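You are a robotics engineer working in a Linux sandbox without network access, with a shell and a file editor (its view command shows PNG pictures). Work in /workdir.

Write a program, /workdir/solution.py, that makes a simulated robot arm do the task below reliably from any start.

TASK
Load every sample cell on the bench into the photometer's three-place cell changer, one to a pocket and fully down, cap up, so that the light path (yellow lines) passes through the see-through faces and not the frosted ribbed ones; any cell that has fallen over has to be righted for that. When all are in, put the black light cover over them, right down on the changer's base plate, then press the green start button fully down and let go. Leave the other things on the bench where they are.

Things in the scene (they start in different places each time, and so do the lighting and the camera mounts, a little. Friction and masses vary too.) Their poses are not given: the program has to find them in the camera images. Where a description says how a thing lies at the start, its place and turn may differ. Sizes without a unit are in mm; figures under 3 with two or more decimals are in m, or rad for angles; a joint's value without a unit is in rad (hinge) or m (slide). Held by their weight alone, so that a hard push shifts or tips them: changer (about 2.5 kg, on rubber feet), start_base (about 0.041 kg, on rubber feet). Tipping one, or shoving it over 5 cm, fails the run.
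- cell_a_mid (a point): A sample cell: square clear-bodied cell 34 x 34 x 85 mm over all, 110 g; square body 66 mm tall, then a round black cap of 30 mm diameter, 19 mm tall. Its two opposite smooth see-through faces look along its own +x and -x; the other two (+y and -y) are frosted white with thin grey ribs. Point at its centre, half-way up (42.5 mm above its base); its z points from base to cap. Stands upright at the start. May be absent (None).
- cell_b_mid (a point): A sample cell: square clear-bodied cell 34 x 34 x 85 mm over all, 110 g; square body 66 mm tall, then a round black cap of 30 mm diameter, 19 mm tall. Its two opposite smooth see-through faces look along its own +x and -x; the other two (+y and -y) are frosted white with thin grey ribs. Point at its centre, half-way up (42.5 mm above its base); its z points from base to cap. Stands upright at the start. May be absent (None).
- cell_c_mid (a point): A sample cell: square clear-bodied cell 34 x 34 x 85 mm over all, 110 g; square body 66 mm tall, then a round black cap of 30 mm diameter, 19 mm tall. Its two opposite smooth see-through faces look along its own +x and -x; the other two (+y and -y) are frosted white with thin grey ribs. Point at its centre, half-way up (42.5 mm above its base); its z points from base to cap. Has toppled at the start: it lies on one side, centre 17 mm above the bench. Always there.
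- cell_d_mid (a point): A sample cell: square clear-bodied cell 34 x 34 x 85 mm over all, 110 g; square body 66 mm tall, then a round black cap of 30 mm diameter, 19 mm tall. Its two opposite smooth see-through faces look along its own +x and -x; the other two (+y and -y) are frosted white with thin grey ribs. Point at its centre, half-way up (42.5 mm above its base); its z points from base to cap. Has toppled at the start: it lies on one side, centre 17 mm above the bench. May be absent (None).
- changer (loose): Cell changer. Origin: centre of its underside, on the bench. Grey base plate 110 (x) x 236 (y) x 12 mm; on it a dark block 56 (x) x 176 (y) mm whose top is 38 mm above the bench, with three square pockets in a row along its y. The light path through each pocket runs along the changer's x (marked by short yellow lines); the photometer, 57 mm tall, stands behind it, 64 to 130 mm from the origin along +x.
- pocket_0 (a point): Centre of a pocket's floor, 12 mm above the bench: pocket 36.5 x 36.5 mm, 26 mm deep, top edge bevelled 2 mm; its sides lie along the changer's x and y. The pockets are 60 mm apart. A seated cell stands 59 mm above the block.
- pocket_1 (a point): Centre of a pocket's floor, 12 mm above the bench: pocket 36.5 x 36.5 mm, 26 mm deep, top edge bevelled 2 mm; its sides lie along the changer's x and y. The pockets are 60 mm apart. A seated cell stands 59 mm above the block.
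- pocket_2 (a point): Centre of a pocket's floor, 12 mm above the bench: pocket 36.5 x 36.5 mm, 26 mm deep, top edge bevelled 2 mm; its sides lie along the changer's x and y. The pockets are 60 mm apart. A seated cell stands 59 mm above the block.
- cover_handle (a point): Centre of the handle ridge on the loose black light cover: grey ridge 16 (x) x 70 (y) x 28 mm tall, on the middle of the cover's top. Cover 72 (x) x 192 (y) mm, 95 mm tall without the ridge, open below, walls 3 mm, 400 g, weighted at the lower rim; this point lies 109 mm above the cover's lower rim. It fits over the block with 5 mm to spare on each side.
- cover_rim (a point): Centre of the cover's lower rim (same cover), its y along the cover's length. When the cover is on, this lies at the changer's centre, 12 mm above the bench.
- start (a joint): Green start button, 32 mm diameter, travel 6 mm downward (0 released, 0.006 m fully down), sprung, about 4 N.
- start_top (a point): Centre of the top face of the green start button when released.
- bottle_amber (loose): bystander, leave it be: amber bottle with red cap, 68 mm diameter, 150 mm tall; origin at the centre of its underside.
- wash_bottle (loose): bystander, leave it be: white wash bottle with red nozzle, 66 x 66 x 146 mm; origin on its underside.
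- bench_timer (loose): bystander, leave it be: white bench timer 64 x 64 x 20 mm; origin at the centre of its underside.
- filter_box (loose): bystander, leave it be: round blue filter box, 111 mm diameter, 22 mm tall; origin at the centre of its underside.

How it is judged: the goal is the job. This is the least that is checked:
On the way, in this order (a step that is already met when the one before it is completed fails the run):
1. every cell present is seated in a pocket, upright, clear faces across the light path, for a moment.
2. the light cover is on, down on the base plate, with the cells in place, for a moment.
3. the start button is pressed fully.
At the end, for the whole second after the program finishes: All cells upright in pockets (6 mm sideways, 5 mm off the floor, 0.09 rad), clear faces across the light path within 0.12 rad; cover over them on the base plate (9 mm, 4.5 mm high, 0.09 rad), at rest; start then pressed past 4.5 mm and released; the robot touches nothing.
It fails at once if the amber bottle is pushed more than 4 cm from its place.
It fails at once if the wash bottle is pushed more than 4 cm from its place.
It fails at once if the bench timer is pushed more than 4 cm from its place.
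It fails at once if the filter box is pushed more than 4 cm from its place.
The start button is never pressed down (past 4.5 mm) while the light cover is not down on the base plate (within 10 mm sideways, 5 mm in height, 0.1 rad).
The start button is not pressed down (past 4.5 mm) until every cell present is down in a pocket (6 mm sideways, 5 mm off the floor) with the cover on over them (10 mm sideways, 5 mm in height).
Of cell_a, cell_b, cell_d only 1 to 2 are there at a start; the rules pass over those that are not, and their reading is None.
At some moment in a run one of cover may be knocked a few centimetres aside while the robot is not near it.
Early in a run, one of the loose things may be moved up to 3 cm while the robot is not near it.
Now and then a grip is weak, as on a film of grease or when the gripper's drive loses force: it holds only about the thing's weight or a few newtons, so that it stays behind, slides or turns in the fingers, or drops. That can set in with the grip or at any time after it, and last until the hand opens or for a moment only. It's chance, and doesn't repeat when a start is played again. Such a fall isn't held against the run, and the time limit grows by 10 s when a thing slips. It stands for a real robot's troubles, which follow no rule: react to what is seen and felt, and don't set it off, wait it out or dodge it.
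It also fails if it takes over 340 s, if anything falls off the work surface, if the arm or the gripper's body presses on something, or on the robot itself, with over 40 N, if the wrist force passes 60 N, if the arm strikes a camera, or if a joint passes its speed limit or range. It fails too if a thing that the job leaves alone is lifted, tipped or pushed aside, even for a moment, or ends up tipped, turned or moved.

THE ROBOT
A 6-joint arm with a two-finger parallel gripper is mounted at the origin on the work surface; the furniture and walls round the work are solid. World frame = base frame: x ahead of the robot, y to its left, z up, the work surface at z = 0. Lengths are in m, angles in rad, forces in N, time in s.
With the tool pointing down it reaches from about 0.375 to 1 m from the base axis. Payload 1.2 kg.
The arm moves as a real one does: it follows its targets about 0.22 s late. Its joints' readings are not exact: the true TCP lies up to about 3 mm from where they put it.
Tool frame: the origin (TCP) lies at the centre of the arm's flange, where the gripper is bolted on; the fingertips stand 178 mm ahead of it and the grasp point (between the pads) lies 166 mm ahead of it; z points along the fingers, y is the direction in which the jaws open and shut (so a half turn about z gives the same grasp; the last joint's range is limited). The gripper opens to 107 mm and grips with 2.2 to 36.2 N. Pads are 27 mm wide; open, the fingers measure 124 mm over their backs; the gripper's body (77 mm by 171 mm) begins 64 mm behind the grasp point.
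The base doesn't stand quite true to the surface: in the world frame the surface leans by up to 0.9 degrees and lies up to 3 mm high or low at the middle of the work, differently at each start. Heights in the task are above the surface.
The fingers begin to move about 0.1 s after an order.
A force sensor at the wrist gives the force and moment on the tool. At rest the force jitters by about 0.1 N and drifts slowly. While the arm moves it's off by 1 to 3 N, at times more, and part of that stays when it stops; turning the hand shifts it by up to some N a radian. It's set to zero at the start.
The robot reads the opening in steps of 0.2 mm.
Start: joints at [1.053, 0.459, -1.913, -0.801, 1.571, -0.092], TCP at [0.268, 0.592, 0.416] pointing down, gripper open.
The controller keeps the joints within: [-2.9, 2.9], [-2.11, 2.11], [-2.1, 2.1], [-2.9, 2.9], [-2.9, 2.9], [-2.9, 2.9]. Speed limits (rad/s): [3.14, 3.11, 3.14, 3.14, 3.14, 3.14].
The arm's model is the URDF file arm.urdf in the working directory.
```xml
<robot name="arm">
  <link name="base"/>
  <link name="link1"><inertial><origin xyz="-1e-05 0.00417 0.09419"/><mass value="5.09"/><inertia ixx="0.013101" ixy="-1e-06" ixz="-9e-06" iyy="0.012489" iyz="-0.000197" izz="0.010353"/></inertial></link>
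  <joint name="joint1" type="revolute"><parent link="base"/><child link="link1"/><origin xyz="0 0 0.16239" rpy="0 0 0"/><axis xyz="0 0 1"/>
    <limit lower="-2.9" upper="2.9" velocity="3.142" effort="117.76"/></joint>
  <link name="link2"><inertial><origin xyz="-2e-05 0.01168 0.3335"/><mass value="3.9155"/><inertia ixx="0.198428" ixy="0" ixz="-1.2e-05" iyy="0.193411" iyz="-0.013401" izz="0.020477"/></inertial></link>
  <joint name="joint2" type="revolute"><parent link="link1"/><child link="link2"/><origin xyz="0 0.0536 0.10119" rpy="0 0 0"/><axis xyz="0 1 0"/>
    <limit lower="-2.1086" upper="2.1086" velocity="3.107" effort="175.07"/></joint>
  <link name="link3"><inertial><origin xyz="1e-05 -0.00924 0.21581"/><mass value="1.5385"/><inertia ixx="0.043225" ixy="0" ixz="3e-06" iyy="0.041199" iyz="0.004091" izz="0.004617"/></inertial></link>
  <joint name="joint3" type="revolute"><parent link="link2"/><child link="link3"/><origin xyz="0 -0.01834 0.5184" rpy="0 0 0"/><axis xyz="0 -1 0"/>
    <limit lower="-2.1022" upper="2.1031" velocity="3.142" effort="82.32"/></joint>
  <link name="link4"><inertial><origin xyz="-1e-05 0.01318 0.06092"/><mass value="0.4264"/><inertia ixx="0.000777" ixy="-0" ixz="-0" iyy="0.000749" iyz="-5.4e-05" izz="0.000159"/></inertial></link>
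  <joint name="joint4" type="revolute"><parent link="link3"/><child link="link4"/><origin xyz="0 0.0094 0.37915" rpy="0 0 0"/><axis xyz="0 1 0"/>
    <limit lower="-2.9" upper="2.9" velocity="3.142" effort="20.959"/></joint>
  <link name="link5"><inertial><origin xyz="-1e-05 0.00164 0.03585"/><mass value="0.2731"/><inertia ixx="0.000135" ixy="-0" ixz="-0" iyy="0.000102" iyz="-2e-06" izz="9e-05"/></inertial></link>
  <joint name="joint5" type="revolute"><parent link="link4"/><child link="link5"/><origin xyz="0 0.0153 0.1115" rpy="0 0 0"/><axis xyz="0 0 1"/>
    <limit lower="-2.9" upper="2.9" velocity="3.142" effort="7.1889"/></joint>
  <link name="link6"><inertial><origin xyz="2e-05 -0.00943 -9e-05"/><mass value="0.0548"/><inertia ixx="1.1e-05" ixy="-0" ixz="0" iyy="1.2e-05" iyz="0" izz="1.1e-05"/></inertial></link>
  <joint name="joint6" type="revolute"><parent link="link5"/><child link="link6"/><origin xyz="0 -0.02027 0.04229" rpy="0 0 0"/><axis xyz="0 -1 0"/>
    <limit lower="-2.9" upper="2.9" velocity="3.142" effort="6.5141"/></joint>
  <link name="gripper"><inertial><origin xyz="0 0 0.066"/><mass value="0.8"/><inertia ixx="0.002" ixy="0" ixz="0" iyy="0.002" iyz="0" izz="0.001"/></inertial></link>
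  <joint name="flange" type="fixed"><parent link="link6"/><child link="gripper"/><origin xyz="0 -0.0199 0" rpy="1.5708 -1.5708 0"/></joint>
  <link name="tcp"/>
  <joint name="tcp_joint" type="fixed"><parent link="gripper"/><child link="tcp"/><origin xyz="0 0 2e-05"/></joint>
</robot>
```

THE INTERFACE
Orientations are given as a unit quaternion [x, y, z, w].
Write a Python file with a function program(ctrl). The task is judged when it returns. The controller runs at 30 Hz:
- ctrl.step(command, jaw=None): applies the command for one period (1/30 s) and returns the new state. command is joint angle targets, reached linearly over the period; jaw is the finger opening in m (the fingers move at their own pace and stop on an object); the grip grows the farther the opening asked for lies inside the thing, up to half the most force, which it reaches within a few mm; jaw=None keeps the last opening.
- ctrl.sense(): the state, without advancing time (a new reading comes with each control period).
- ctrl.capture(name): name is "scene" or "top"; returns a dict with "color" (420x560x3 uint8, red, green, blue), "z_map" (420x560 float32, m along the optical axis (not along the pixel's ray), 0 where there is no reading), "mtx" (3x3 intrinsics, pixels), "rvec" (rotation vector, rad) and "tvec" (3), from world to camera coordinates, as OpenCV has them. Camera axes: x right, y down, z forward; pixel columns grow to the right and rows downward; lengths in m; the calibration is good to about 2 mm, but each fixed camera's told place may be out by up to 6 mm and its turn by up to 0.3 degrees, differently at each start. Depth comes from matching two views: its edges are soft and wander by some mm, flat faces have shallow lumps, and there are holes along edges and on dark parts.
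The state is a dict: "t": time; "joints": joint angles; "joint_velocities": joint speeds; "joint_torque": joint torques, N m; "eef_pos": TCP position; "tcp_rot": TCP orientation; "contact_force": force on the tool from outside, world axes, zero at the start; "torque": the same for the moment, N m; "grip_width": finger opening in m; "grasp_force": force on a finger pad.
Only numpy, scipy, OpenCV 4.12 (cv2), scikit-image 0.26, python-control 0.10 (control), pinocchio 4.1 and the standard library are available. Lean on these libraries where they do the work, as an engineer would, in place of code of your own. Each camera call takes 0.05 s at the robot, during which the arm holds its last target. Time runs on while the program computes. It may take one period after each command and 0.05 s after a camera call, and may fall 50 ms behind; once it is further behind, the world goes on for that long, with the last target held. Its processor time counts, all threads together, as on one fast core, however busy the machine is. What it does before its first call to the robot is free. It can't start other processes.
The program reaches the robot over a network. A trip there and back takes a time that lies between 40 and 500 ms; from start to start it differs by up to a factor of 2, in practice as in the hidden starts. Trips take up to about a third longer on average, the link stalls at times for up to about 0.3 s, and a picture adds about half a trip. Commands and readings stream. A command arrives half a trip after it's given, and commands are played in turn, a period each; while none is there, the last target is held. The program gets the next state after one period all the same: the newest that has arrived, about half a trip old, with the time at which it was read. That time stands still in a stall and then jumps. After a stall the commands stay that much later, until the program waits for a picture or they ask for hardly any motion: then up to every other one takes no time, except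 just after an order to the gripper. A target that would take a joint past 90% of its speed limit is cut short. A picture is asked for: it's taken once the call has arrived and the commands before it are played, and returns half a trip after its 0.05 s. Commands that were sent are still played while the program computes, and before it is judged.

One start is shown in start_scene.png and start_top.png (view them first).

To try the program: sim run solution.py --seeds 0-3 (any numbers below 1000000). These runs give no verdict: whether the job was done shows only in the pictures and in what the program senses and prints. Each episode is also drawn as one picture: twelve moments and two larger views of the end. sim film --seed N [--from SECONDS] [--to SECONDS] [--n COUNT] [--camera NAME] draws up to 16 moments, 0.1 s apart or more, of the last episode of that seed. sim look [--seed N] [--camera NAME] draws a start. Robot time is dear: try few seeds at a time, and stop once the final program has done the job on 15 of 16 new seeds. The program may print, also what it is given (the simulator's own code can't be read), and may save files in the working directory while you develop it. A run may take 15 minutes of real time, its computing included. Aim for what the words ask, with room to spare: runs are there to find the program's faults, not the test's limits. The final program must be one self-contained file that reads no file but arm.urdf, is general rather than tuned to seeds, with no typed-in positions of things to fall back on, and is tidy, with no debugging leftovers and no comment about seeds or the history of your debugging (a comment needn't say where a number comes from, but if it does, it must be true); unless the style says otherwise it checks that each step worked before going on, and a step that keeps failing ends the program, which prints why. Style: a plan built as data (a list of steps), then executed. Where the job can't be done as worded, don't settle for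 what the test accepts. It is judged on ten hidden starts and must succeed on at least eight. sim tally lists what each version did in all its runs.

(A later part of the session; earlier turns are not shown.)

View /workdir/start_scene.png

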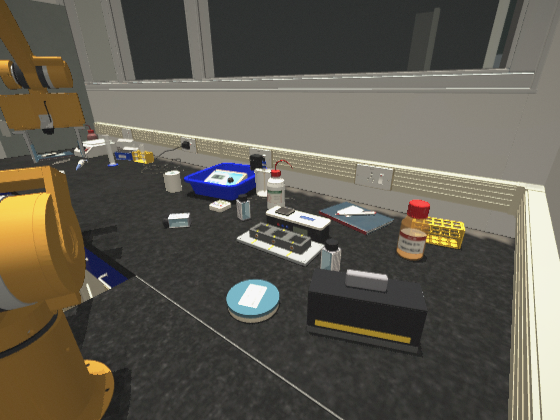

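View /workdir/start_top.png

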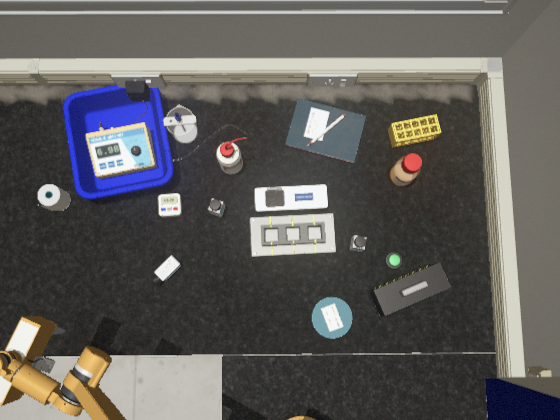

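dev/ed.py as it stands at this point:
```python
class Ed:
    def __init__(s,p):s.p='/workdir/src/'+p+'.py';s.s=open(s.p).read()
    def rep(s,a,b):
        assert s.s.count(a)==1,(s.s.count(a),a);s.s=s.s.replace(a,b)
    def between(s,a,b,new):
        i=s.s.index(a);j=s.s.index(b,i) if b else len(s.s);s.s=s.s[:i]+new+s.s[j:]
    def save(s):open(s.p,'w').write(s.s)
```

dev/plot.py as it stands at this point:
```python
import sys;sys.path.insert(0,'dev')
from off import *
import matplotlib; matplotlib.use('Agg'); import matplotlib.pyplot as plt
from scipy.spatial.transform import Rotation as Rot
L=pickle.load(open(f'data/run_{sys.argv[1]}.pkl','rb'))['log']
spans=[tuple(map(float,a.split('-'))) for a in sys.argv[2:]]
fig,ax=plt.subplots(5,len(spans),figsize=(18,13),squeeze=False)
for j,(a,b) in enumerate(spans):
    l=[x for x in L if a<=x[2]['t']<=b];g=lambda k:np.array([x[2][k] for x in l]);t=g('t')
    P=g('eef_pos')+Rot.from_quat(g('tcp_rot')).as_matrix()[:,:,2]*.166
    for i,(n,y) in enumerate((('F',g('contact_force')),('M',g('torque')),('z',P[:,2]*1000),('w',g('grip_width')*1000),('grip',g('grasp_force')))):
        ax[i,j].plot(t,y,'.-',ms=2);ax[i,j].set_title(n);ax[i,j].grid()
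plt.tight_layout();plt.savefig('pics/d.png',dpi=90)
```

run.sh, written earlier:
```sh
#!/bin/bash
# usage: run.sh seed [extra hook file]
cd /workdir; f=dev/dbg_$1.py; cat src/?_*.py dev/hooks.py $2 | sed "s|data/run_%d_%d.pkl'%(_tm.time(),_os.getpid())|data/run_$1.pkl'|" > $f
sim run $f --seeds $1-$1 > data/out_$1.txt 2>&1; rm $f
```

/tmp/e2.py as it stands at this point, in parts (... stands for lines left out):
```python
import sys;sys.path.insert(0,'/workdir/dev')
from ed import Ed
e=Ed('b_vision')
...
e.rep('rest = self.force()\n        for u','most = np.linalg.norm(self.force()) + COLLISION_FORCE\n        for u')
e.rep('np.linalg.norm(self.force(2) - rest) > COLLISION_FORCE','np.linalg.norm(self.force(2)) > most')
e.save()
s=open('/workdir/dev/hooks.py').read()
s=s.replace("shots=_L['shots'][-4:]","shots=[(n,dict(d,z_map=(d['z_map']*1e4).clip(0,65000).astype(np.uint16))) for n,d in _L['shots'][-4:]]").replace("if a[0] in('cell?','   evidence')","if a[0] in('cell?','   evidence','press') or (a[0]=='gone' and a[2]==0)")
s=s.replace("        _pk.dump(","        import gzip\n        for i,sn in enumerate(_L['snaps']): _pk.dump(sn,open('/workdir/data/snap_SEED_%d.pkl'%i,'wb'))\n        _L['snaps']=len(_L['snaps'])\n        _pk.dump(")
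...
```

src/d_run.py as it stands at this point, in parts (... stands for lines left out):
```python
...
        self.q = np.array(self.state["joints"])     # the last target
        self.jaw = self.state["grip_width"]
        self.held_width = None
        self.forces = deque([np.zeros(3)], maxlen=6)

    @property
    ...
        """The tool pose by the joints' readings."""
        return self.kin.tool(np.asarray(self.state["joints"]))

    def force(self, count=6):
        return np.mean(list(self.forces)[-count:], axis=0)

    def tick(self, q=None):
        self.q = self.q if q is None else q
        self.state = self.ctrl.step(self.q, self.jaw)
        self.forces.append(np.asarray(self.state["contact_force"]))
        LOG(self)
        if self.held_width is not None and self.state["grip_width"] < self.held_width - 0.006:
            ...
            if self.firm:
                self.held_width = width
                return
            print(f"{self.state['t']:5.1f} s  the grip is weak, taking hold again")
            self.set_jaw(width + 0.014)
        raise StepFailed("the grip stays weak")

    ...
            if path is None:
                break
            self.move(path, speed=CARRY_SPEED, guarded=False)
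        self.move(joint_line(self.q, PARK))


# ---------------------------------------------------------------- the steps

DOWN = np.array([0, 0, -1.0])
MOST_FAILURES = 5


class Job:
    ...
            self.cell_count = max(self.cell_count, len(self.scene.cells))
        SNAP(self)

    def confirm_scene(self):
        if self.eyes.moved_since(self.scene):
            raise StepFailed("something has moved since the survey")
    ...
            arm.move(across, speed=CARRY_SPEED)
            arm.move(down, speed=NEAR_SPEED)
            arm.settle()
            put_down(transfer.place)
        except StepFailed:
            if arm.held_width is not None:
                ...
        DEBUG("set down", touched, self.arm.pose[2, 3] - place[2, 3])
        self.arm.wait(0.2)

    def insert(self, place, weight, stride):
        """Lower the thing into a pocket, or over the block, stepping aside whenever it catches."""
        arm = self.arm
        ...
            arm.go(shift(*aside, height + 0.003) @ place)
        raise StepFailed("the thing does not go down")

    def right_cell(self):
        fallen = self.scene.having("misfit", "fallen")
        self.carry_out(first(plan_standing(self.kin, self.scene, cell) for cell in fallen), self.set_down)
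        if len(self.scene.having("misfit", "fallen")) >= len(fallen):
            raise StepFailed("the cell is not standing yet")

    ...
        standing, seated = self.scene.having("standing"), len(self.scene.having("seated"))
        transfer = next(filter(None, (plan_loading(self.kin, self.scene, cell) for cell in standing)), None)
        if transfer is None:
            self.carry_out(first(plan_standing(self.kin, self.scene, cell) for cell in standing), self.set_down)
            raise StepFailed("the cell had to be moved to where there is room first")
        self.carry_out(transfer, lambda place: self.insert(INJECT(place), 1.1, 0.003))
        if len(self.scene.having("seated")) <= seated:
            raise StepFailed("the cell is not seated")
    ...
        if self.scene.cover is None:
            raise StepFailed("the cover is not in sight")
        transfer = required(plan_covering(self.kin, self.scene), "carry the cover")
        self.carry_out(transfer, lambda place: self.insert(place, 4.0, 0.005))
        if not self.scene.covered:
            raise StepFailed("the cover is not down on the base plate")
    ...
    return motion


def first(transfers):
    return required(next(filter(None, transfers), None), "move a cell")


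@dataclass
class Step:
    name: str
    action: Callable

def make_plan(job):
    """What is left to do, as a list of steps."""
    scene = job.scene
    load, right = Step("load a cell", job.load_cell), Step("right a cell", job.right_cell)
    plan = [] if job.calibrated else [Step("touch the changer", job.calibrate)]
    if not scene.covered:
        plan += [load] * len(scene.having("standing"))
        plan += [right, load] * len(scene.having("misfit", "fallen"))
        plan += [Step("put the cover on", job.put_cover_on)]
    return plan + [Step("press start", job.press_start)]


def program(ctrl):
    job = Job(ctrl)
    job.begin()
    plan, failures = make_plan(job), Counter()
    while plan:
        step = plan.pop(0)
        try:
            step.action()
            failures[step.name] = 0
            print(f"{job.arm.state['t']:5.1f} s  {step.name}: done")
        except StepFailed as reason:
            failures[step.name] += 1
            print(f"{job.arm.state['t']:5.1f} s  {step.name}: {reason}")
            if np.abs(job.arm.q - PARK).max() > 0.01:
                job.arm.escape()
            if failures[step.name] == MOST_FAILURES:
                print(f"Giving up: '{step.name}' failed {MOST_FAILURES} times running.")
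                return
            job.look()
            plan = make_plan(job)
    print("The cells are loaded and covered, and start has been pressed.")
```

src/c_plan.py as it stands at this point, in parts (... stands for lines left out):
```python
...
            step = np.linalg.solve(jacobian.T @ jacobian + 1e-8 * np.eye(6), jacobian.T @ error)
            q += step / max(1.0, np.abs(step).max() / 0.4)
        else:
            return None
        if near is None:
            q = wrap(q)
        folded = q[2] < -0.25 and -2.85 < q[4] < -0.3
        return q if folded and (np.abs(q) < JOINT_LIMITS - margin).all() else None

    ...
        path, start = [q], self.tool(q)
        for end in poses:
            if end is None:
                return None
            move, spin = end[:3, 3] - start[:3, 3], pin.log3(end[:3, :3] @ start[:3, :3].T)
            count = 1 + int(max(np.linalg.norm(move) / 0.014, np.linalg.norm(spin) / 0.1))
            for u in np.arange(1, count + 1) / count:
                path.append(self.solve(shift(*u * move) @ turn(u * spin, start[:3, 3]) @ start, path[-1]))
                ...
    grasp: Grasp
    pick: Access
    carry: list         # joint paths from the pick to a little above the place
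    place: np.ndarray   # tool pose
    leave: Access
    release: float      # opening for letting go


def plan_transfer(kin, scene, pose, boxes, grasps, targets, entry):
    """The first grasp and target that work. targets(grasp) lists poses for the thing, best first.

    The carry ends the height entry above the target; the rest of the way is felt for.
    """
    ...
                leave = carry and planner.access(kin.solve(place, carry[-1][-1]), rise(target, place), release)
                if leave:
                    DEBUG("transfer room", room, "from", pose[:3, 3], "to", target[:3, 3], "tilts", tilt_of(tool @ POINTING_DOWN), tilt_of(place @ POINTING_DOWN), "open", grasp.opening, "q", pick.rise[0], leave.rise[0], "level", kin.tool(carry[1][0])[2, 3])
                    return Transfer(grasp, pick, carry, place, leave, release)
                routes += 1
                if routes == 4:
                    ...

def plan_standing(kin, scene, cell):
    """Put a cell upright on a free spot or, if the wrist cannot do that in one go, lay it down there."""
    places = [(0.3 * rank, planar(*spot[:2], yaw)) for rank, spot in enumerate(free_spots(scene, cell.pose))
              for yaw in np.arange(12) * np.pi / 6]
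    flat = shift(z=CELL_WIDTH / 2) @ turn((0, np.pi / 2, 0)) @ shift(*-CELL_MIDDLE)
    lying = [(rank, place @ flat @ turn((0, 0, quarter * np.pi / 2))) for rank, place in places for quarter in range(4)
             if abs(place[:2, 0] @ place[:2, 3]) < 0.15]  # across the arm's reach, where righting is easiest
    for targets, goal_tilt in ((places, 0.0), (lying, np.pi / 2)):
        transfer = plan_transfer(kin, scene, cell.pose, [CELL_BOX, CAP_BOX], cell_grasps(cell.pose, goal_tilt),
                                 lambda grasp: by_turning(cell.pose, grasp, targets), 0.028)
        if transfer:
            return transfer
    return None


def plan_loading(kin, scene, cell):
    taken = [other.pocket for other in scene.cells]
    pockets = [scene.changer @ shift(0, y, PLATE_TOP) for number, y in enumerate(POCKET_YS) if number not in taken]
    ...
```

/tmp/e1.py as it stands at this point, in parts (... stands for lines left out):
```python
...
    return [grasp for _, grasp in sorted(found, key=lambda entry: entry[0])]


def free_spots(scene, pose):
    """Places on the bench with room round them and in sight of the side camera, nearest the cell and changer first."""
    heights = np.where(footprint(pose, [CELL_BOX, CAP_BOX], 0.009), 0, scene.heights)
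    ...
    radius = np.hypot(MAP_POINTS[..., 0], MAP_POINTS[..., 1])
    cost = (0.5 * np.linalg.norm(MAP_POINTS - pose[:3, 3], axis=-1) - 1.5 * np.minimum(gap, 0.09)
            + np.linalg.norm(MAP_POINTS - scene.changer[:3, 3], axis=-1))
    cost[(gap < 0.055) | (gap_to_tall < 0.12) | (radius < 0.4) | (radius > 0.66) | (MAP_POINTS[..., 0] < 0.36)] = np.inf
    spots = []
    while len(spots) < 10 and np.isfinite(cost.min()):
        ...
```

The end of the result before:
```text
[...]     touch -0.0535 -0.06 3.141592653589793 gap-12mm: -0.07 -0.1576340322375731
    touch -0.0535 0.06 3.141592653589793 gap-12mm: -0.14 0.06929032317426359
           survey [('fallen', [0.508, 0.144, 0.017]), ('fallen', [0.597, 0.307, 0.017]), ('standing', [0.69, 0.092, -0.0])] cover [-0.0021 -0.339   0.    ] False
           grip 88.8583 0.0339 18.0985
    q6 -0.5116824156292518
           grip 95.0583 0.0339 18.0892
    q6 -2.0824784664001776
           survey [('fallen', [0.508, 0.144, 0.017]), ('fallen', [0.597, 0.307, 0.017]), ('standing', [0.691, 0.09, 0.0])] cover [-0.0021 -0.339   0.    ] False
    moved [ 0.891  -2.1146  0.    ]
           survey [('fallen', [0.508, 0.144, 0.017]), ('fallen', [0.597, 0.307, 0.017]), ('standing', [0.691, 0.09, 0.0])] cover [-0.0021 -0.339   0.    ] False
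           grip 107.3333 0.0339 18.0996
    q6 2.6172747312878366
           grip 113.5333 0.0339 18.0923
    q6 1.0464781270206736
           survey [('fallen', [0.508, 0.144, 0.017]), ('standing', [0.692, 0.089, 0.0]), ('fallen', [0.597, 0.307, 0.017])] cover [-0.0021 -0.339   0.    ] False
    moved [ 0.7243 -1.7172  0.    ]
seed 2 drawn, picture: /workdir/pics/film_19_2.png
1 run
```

```bash
cd /workdir; cat > /tmp/e3.py <<'E'
import sys;sys.path.insert(0,'/workdir/dev')
from ed import Ed
e=Ed('d_run')
e.rep('self.forces = deque([np.zeros(3)], maxlen=6)','self.wrenches = deque([np.zeros(6)], maxlen=6)')
e.rep('''    def force(self, count=6):
        return np.mean(list(self.forces)[-count:], axis=0)
''','''    def wrench(self, count=6):
        """Mean force and moment on the tool over the last readings."""
        return np.mean(list(self.wrenches)[-count:], axis=0)

    def force(self, count=6):
        return self.wrench(count)[:3]
''')
e.rep('self.forces.append(np.asarray(self.state["contact_force"]))','self.wrenches.append(np.r_[self.state["contact_force"], self.state["torque"]])')
e.between('    def insert(','    def right_cell','''    def insert(self, place, fit):
        """Lower the thing into a pocket, or over the block, stepping aside whenever it catches."""
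        arm, axes = self.arm, self.scene.changer[:2, :2]
        rest, aside = arm.force(), np.zeros(2)

        def speed(height):
            return 0.008 if height < 0.006 or abs(height - POCKET_DEPTH) < 0.005 else 0.015

        for blind_step in [None] * 4 + [(0, 2), (0, -2), (2, 0), (-2, 0), None]:
            top = self.kin.tool(arm.q)[2, 3] - place[2, 3]
            touched = arm.feel(DOWN, top + 0.003, lambda gone: speed(top - gone), fit.weight + 4.0, rest)
            arm.wait(0.25)
            pressed, height = arm.wrench(), arm.pose[2, 3] - place[2, 3]
            DEBUG("insert", arm.state["t"], touched, "height", height, "push", pressed[:3] - rest, "aside", aside, "grip", arm.state["grasp_force"])
            if height < 0.003 or (height < POCKET_DEPTH - 0.008 and np.linalg.norm(pressed[:2] - rest[:2]) < 2.5):
                return  # down, perhaps early because the thing has slid in the fingers
            arm.go(shift(z=0.004) @ self.kin.tool(arm.q), guarded=False)
            arm.wait(0.5)
            if blind_step is None:
                (fx, fy, fz), (mx, my, _) = np.split(pressed - arm.wrench(), 2)
                lx, ly, lz = place[:3, 3] - GRASP_DEPTH * place[:3, 2] - fit.target[:3, 3]
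                contact = np.array([lx - (my + lz * fx) / max(fz, 3.0), ly + (mx - lz * fy) / max(fz, 3.0)])
                edge = contact @ axes / fit.half_size
                DEBUG("   contact", contact, edge, fz)
                aside = aside + fit.stride * edge / np.linalg.norm(edge)
            else:
                aside = fit.stride * np.array(blind_step)
            arm.go(shift(*axes @ aside, height + 0.004) @ place)
        raise StepFailed("the thing does not go down")

''')
e.rep('fit.target[:3, 3]','transfer.target[:3, 3]')
e.rep('def insert(self, place, fit):','def insert(self, transfer, fit):')
e.rep('arm, axes = self.arm, self.scene.changer[:2, :2]','arm, place, axes = self.arm, INJECT(transfer.place), self.scene.changer[:2, :2]')
e.rep('lx, ly, lz = place[:3, 3] - GRASP_DEPTH * place[:3, 2] - transfer','lx, ly, lz = transfer.place[:3, 3] - GRASP_DEPTH * place[:3, 2] - transfer')
e.rep('put_down(transfer.place)','put_down()')
e.rep('''        self.carry_out(first(plan_standing(self.kin, self.scene, cell) for cell in fallen), self.set_down)
''','''        self.move_cell(fallen)
''')
e.rep('''            self.carry_out(first(plan_standing(self.kin, self.scene, cell) for cell in standing), self.set_down)
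''','''            self.move_cell(standing)
''')
e.rep('''    def right_cell(self):''','''    def move_cell(self, cells):
        """Take the first of the cells that can be reached to a free spot."""
        transfers = (plan_standing(self.kin, self.scene, cell) for cell in cells)
        transfer = required(next(filter(None, transfers), None), "move a cell")
        self.carry_out(transfer, lambda: self.set_down(transfer.place))

    def right_cell(self):''')
e.between('def first(','@dataclass\nclass Step','')
e.rep('lambda place: self.insert(INJECT(place), 1.1, 0.003)','lambda: self.insert(transfer, CELL_FIT)')
e.rep('lambda place: self.insert(place, 4.0, 0.005)','lambda: self.insert(transfer, COVER_FIT)')
e.rep('''MOST_FAILURES = 5
''','''MOST_FAILURES = 6


@dataclass
class Fit:
    """How a thing goes onto the changer."""
    weight: float
    half_size: tuple    # of its lower edge
    stride: float       # one step towards the edge that has caught; negative to step away from it


CELL_FIT, COVER_FIT = Fit(1.1, (0.017, 0.017), -0.002), Fit(4.0, (0.036, 0.096), 0.004)
''')
e.between('def program','','''def program(ctrl):
    job = Job(ctrl)
    plan, failures = [Step("survey the bench", job.begin)], Counter()
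    while plan:
        step = plan.pop(0)
        try:
            step.action()
            failures[step.name] = 0
            job.report(f"{step.name}: done")
        except StepFailed as reason:
            failures[step.name] += 1
            job.report(f"{step.name}: {reason}")
            job.recover()
            if failures[step.name] == MOST_FAILURES:
                job.report(f"giving up, '{step.name}' has failed {MOST_FAILURES} times running")
                return
            plan = []
        plan = plan or make_plan(job)
    job.report("the cells are loaded and covered, and start has been pressed")
''')
e.rep('''    scene = job.scene
    load,''','''    scene = job.scene
    if scene is None:
        return [Step("survey the bench", job.begin)]
    if job.started:
        return []
    load,''')
e.rep('''plan, failures = [Step("survey the bench", job.begin)], Counter()''','plan, failures = make_plan(job), Counter()')
e.rep('''    def confirm_scene''','''    def recover(self):
        if np.abs(self.arm.q - PARK).max() > 0.01:
            self.arm.escape()
        if self.scene is not None:
            self.look()

    def report(self, text):
        print(f"{self.arm.state['t']:5.1f} s  {text}")

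    def confirm_scene''')
e.rep('''            print(f"{self.state['t']:5.1f} s  the grip is weak, taking hold again")\n''','''            DEBUG("weak, regrip")\n''')
e.rep('self.move(joint_line(self.q, PARK))\n\n\n#','self.move(joint_line(self.q, PARK), guarded=False)\n\n\n#')
e.save()
e=Ed('c_plan')
e.rep('''    place: np.ndarray   # tool pose
''','''    target: np.ndarray  # where the thing goes
''')
e.rep('''    release: float      # opening for letting go
''','''    release: float      # opening for letting go

    @property
    def place(self):
        return self.target @ self.grasp.pose
''')
e.rep('Transfer(grasp, pick, carry, place,','Transfer(grasp, pick, carry, target,')
e.rep('def free_spots(scene, pose):','def free_spots(scene, pose, room):')
e.rep('(gap < 0.055)','(gap < room)')
e.between('    places = [(0.3','    return None\n\n\ndef plan_loading','''    flat = shift(z=CELL_WIDTH / 2) @ turn((0, np.pi / 2, 0)) @ shift(*-CELL_MIDDLE)
    for goal_tilt, room in ((0.0, 0.055), (np.pi / 2, 0.1), (np.pi / 2, 0.06)):
        targets = [(0.3 * rank, planar(*spot[:2], yaw)) for rank, spot in enumerate(free_spots(scene, cell.pose, room))
                   for yaw in np.arange(12) * np.pi / 6]
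        if goal_tilt > 0:  # across the arm's reach, which is how it is easiest to right
            targets = [(rank, place @ flat @ turn((0, 0, quarter * np.pi / 2))) for rank, place in targets
                       for quarter in range(4) if abs(place[:2, 0] @ place[:2, 3]) < 0.15]
        transfer = plan_transfer(kin, scene, cell.pose, [CELL_BOX, CAP_BOX], cell_grasps(cell.pose, goal_tilt),
                                 lambda grasp: by_turning(cell.pose, grasp, targets), 0.028)
        if transfer:
            return transfer
''')
e.save()
E
python3 /tmp/e3.py
cat > dev/x_aim.py <<'E'
_rng=np.random.default_rng()
def INJECT(p):
    a=_rng.uniform(0,6.28);r=.0045 if p[2,3]<.1 else .008
    print('       INJECT',r*np.cos(a),r*np.sin(a));return shift(r*np.cos(a),r*np.sin(a))@p
E
sed -i 's/^        for blind_step in/        if place is not transfer.place and not np.allclose(place, transfer.place): arm.go(raised(place, self.kin.tool(arm.q)[2, 3])); arm.settle()  # DEV\n        for blind_step in/' src/d_run.py
cat > dev/show.sh <<'E'
for s in "$@"; do grep -vE "survey \[|align|probing|^1 run|printed:" /workdir/data/out_$s.txt | sed -E 's/ q \[.*level/ level/; s/^ +/  /' | cut -c1-190; done
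E
chmod +x dev/show.sh; for s in 9 11; do dev/run.sh $s dev/x_aim.py & done; for s in 4 5; do dev/run.sh $s & done; wait; dev/show.sh 9 11 4 5
```

```text
seed 9: ran (169.71 s, 4.16 s of it while the program computed)
  peaks (forces smoothed over 0.04 s; joint_speed as a share of its limit): {'wrist_N': 14.06, 'joint_speed': 0.69}
  2.6 s  survey the bench: done
  gone 10 4
  offset [-0.007  -0.0025 -0.0002] changer moved 0.0
  24.5 s  touch the changer: done
  transfer room 1.0 from [0.5148 0.2525 0.    ] to [0.588  0.1373 0.012 ] tilts 0.0 0.0 open 0.064 level 0.116
  grip 30.6417 0.0339 18.0986
  INJECT 0.004053637634205689 -0.0019539759288566723
  insert 37.5417 True height 0.0259 push [1.2697 0.9307 9.6294] aside [0. 0.] grip 18.0975
  contact [ 0.0097 -0.007 ] [ 0.5195 -0.4705] 10.0088
  insert 40.6417 True height 0.0258 push [1.0015 0.132  9.8129] aside [-0.0015  0.0013] grip 18.0973
  contact [0.0141 0.0091] [0.8837 0.4438] 10.1945
  insert 43.7417 True height 0.0258 push [1.5769 1.4093 9.3875] aside [-0.0033  0.0004] grip 18.097
  contact [ 0.0073 -0.017 ] [ 0.3192 -1.0435] 9.6866
  insert 49.175 True height 0.0 push [0.9175 0.3161 9.802 ] aside [-0.0039  0.0024] grip 18.097
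  52.1 s  load a cell: done
  transfer room 1.0 from [ 0.45   -0.0055  0.017 ] to [ 0.472 -0.024  0.   ] tilts 0.2618 1.309 open 0.064 level 0.074
  grip 58.35 0.0339 18.0775
  set down True 0.0037
  67.5 s  right a cell: done
  transfer room 1.0 from [ 0.4729 -0.0242 -0.    ] to [0.6012 0.018  0.012 ] tilts 0.0 0.0 open 0.064 level 0.116
  grip 73.75 0.0339 18.0907
  INJECT 0.0014299131007904874 0.004266772612196218
  insert 80.1833 True height 0.0287 push [ 0.7694 -0.4877  9.2819] aside [0. 0.] grip 18.1009
  contact [0.0003 0.0101] [0.0844 0.5862] 9.5871
  insert 83.2167 True height 0.0284 push [ 0.1536 -0.2725  9.8597] aside [-0.0003 -0.002 ] grip 18.1001
  contact [0.0079 0.0209] [0.5964 1.1702] 10.7228
  insert 88.6833 True height 0.0028 push [ 0.7101  0.6465 11.1746] aside [-0.0012 -0.0038] grip 18.1001
  91.8 s  load a cell: done
  transfer room 1.0 from [0.4727 0.4109 0.017 ] to [0.536 0.28  0.   ] tilts 0.2618 1.309 open 0.064 level 0.0751
  grip 97.5833 0.0339 18.0929
  set down True 0.0021
  106.7 s  right a cell: done
  transfer room 1.0 from [0.5378 0.2809 0.    ] to [0.5946 0.0776 0.012 ] tilts 0.0 0.0 open 0.064 level 0.176
  grip 112.5583 0.0339 18.098
  INJECT 0.0033779708834593813 0.002973098166980136
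  insert 120.9583 True height 0.026 push [ 0.9177 -0.2899  9.1636] aside [0. 0.] grip 18.0962
  contact [0.0218 0.0013] [ 1.2819 -0.0667] 9.0258
  insert 124.0583 True height 0.0259 push [ 1.4975 -0.4033  9.7716] aside [-0.002   0.0001] grip 18.0961
  contact [-0.0059  0.0188] [-0.2234  1.1351] 9.7872
  insert 127.1583 True height 0.0259 push [ 1.5228 -0.146   9.9368] aside [-0.0016 -0.0019] grip 18.0967
  contact [0.0032 0.0064] [0.2313 0.3546] 9.8984
  insert 132.5583 True height 0.0 push [1.1499 0.406  8.6871] aside [-0.0027 -0.0035] grip 18.0966
  135.6 s  load a cell: done
  transfer room 1.0 from [ 0.4275 -0.3733  0.    ] to [0.5946 0.0776 0.012 ] tilts 0.4 0.4 open 0.046 level 0.2408
  grip 142.1417 0.0159 18.096
  INJECT 0.0023423291741184954 -0.007649411352520753
  insert 154.1083 True height 0.0029 push [-0.9696  8.4734 13.0697] aside [0. 0.] grip 18.1147
  156.8 s  put the cover on: done
  travel 0.0061
  167.5 s  press start: done
  167.5 s  the cells are loaded and covered, and start has been pressed
seed 9 drawn, picture: /workdir/pics/film_20_9.png
seed 11: ran (168.17 s, 4.32 s of it while the program computed)
  peaks (forces smoothed over 0.04 s; joint_speed as a share of its limit): {'wrist_N': 13.97, 'joint_speed': 0.69}
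  2.5 s  survey the bench: done
  offset [0.0084 0.0007 0.0037] changer moved 0.0
  27.6 s  touch the changer: done
  transfer room 1.0 from [ 0.4147 -0.1568 -0.    ] to [ 0.6336 -0.0249  0.012 ] tilts 0.0 0.0 open 0.064 level 0.116
  grip 34.0417 0.0339 18.1
  INJECT -0.00016863741704795923 -0.00449683904777249
  insert 41.4083 True height 0.0257 push [1.3181 0.6003 9.9397] aside [0. 0.] grip 18.1003
  contact [ 0.002  -0.0123] [ 0.2546 -0.6876] 10.0394
  insert 44.5083 True height 0.0257 push [0.8515 0.4903 9.3183] aside [-0.0007  0.0019] grip 18.101
  contact [ 0.0018 -0.0283] [ 0.4196 -1.6149] 10.1261
  insert 49.9417 True height -0.0002 push [1.1815 3.7852 9.463 ] aside [-0.0012  0.0038] grip 18.1002
  53.2 s  load a cell: done
  transfer room 1.0 from [0.4758 0.3139 0.017 ] to [0.54  0.224 0.   ] tilts 0.2618 1.309 open 0.064 level 0.074
  grip 58.9 0.034 18.0331
  set down True 0.0023
  68.0 s  right a cell: done
  transfer room 1.0 from [0.541  0.2243 0.    ] to [0.6565 0.0932 0.012 ] tilts 0.0 0.0 open 0.064 level 0.116
  grip 73.85 0.0339 18.0713
  INJECT 0.004442020719576155 0.0007200360594137856
  insert 80.9833 True height 0.0258 push [0.2064 0.4779 9.6469] aside [0. 0.] grip 18.0778
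  contact [ 0.0175 -0.0064] [ 1.0834 -0.1747] 9.241
  insert 84.1167 True height 0.0258 push [0.4966 0.323  9.6227] aside [-0.002   0.0003] grip 18.0794
  contact [ 0.0127 -0.0048] [ 0.7857 -0.1383] 9.4919
  insert 89.5167 True height -0.0001 push [ 0.2386 -2.9288  8.9409] aside [-0.0039  0.0007] grip 18.072
  92.6 s  load a cell: done
  transfer room 1.0 from [0.5089 0.0786 0.017 ] to [ 0.524 -0.004  0.   ] tilts 0.2618 1.309 open 0.064 level 0.098
  grip 98.6167 0.0339 18.0981
  set down True 0.0024
  108.3 s  right a cell: done
  transfer room 1.0 from [ 0.5255 -0.0044  0.    ] to [0.6453 0.0342 0.012 ] tilts 0.0 0.0 open 0.064 level 0.176
  grip 114.4917 0.0339 18.0994
  INJECT -0.004435792023738137 -0.000757462290903722
  insert 122.5917 True height 0.0259 push [ 1.1394 -0.2286  9.7597] aside [0. 0.] grip 18.0989
  contact [-0.0073 -0.0045] [-0.3746 -0.3391] 10.1368
  insert 125.725 True height 0.0258 push [ 0.3334 -0.4608  9.3127] aside [0.0015 0.0013] grip 18.0989
  contact [-0.0026 -0.0017] [-0.1322 -0.1262] 9.2029
  insert 131.1917 True height -0.0001 push [ 1.2244 -0.0749  9.2935] aside [0.0029 0.0027] grip 18.0993
  134.3 s  load a cell: done
  transfer room 1.0 from [ 0.6207 -0.1989  0.    ] to [0.6455 0.0341 0.012 ] tilts 0.0 0.0 open 0.046 level 0.2359
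  grip 140.4333 0.0159 18.0617
  INJECT 0.0003770077654054827 0.007991111633860709
  insert 151.3 True height 0.0028 push [-1.4874 -6.2888 10.986 ] aside [0. 0.] grip 18.1004
  154.3 s  put the cover on: done
  travel 0.0061
  165.9 s  press start: done
  165.9 s  the cells are loaded and covered, and start has been pressed
seed 11 drawn, picture: /workdir/pics/film_22_11.png
seed 4: ran (152.11 s, 4.69 s of it while the program computed)
  peaks (forces smoothed over 0.04 s; joint_speed as a share of its limit): {'wrist_N': 14.5, 'joint_speed': 0.68}
  2.5 s  survey the bench: done
  gone 232 205
  7.0 s  touch the changer: something has moved since the survey
  offset [ 0.0075 -0.002  -0.005 ] changer moved 0.0
  35.3 s  touch the changer: done
  transfer room 1.0 from [0.449 0.054 0.   ] to [0.6287 0.0217 0.012 ] tilts 0.0 0.0 open 0.064 level 0.116
  grip 41.3917 0.0339 18.0992
  insert 49.7583 True height -0.0002 push [ 1.7058 -0.0064  8.4   ] aside [0. 0.] grip 18.0984
  52.9 s  load a cell: done
  transfer room 1.0 from [0.4225 0.1828 0.017 ] to [0.496 0.104 0.   ] tilts 0.7854 0.7854 open 0.064 level 0.074
  grip 58.9333 0.034 18.0421
  set down True 0.0018
  68.0 s  right a cell: done
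  transfer room 1.0 from [0.4974 0.104  0.    ] to [0.6391 0.0809 0.012 ] tilts 0.0 0.0 open 0.064 level 0.116
  grip 74.0917 0.0339 18.0887
  insert 82.3917 True height -0.0001 push [1.6595 2.9106 9.6247] aside [0. 0.] grip 18.0854
  85.5 s  load a cell: done
  transfer room 1.0 from [0.4529 0.4146 0.017 ] to [0.5   0.128 0.   ] tilts 0.2618 1.309 open 0.064 level 0.074
  grip 91.0583 0.0339 18.094
  set down True -0.0017
  101.4 s  right a cell: done
  transfer room 1.0 from [ 0.5024  0.1275 -0.    ] to [ 0.6184 -0.0374  0.012 ] tilts 0.0 0.0 open 0.064 level 0.176
  grip 107.325 0.0339 18.0968
  insert 116.9917 True height 0.0001 push [ 1.449  -0.2528  9.0565] aside [0. 0.] grip 18.0961
  120.2 s  load a cell: done
  transfer room 1.0 from [ 0.5489 -0.2281  0.    ] to [0.6287 0.0217 0.012 ] tilts 0.0 0.0 open 0.046 level 0.236
  grip 126.3417 0.0159 18.0961
  insert 136.475 True height -0.0001 push [-0.1643  0.3481 11.8913] aside [0. 0.] grip 18.0958
  139.3 s  put the cover on: done
  travel 0.0062
  149.9 s  press start: done
  149.9 s  the cells are loaded and covered, and start has been pressed
seed 4 drawn, picture: /workdir/pics/film_23_4.png
seed 5: ran (131.72 s, 4.33 s of it while the program computed)
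  peaks (forces smoothed over 0.04 s; joint_speed as a share of its limit): {'wrist_N': 15.93, 'joint_speed': 0.7}
  2.6 s  survey the bench: done
  offset [0.001  0.     0.0029] changer moved 0.0
  25.9 s  touch the changer: done
  transfer room 1.0 from [ 0.4365 -0.0382  0.    ] to [ 0.6328 -0.0744  0.012 ] tilts 0.0 0.0 open 0.064 level 0.116
  grip 32.6833 0.0339 18.0863
  insert 41.2833 True height -0.0006 push [-0.1243 -0.2245  9.9165] aside [0. 0.] grip 18.0791
  44.6 s  load a cell: done
  transfer room 0.45 from [0.6945 0.1578 0.    ] to [0.6435 0.0451 0.012 ] tilts 0.0 0.0 open 0.064 level 0.116
  grip 51.4333 0.0339 18.0999
  insert 59.6333 True height 0.0006 push [ 0.6423  0.1127 11.0259] aside [0. 0.] grip 18.0995
  62.8 s  load a cell: done
  transfer room 1.0 from [0.5379 0.0747 0.017 ] to [0.544 0.128 0.   ] tilts 0.2618 1.309 open 0.064 level 0.098
  grip 69.1167 0.0339 18.1
  set down True 0.0009
  79.3 s  right a cell: done
  transfer room 1.0 from [0.5443 0.1271 0.    ] to [ 0.6381 -0.0146  0.012 ] tilts 0.0 0.0 open 0.064 level 0.176
  gone 14 8
  grip 85.625 0.034 18.0049
  insert 95.2917 True height -0.0001 push [ 0.7964 -0.8431 10.8073] aside [0. 0.] grip 18.0052
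  98.5 s  load a cell: done
  transfer room 1.0 from [ 0.5611 -0.2479  0.    ] to [ 0.6381 -0.0146  0.012 ] tilts 0.0 0.0 open 0.046 level 0.236
  grip 105.025 0.0159 18.1049
  insert 115.1583 True height -0.0 push [ 0.6256 -0.3415 12.6823] aside [0. 0.] grip 18.1012
  118.1 s  put the cover on: done
  travel 0.0061
  129.3 s  press start: done
  129.3 s  the cells are loaded and covered, and start has been pressed
seed 5 drawn, picture: /workdir/pics/film_21_5.png
```

View /workdir/pics/film_21_5.png

```bash
cd /workdir; grep survey data/out_9.txt | tail -2;  grep survey data/out_11.txt | tail -2; python3 dev/plot.py 9 35-50 148-156
```

View /workdir/pics/d.png

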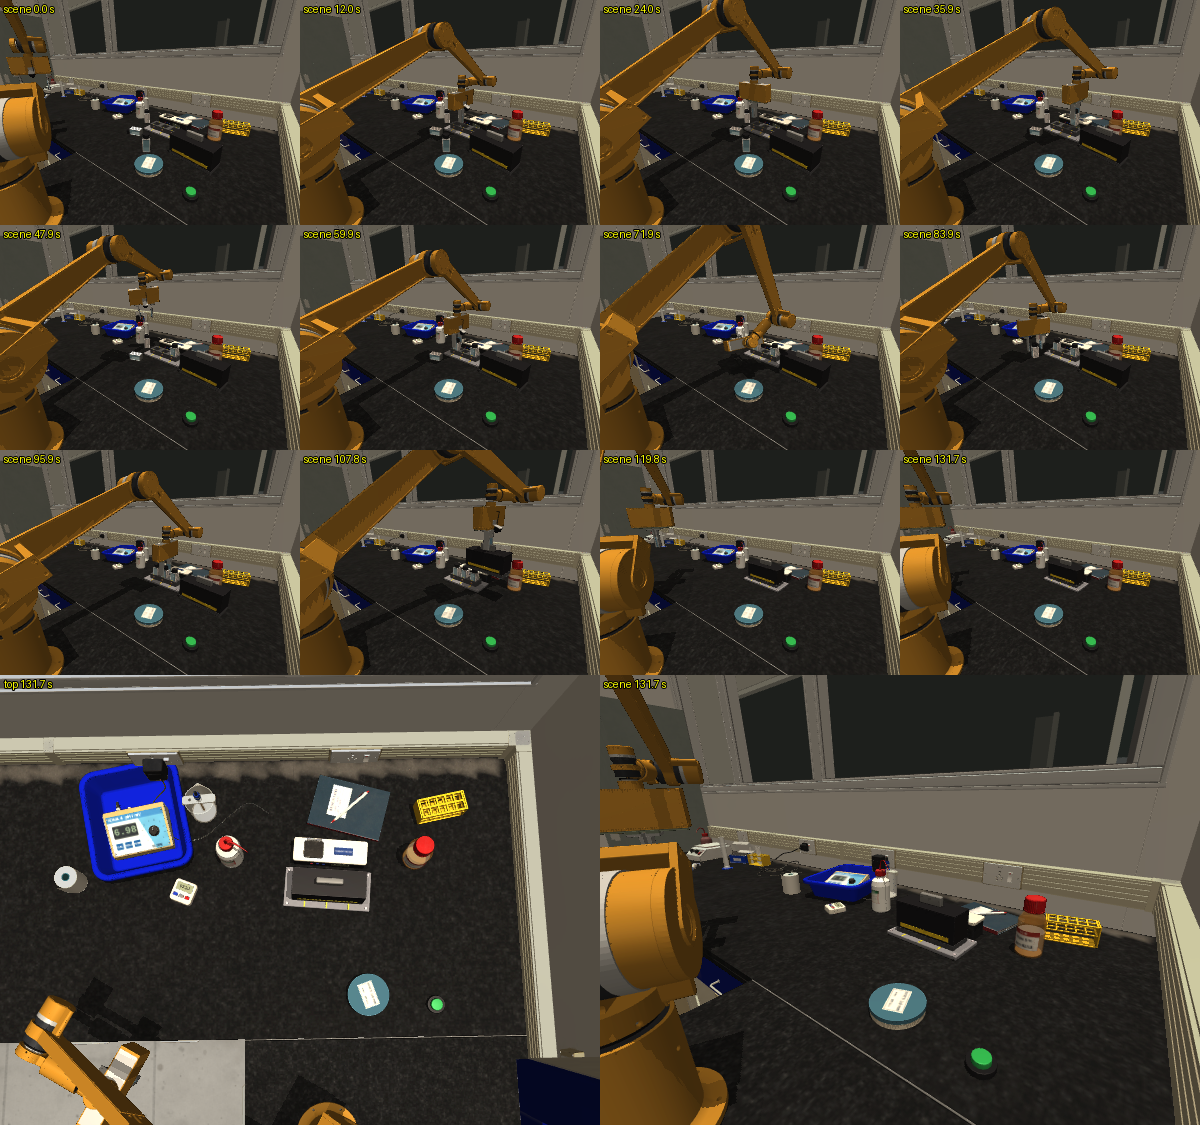

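```text
           survey [('seated', [0.588, 0.137, 0.012]), ('seated', [0.595, 0.078, 0.012]), ('seated', [0.601, 0.018, 0.012])] cover [ 0.0014 -0.0047  0.012 ] True
           survey [('seated', [0.588, 0.137, 0.012]), ('seated', [0.595, 0.078, 0.012]), ('seated', [0.601, 0.018, 0.012])] cover [ 0.0013 -0.0047  0.012 ] True
           survey [('seated', [0.634, -0.025, 0.012]), ('seated', [0.646, 0.034, 0.012]), ('seated', [0.657, 0.093, 0.012])] cover [0.0004 0.0047 0.012 ] True
           survey [('seated', [0.634, -0.025, 0.012]), ('seated', [0.646, 0.034, 0.012]), ('seated', [0.657, 0.093, 0.012])] cover [0.0004 0.0048 0.012 ] True
```

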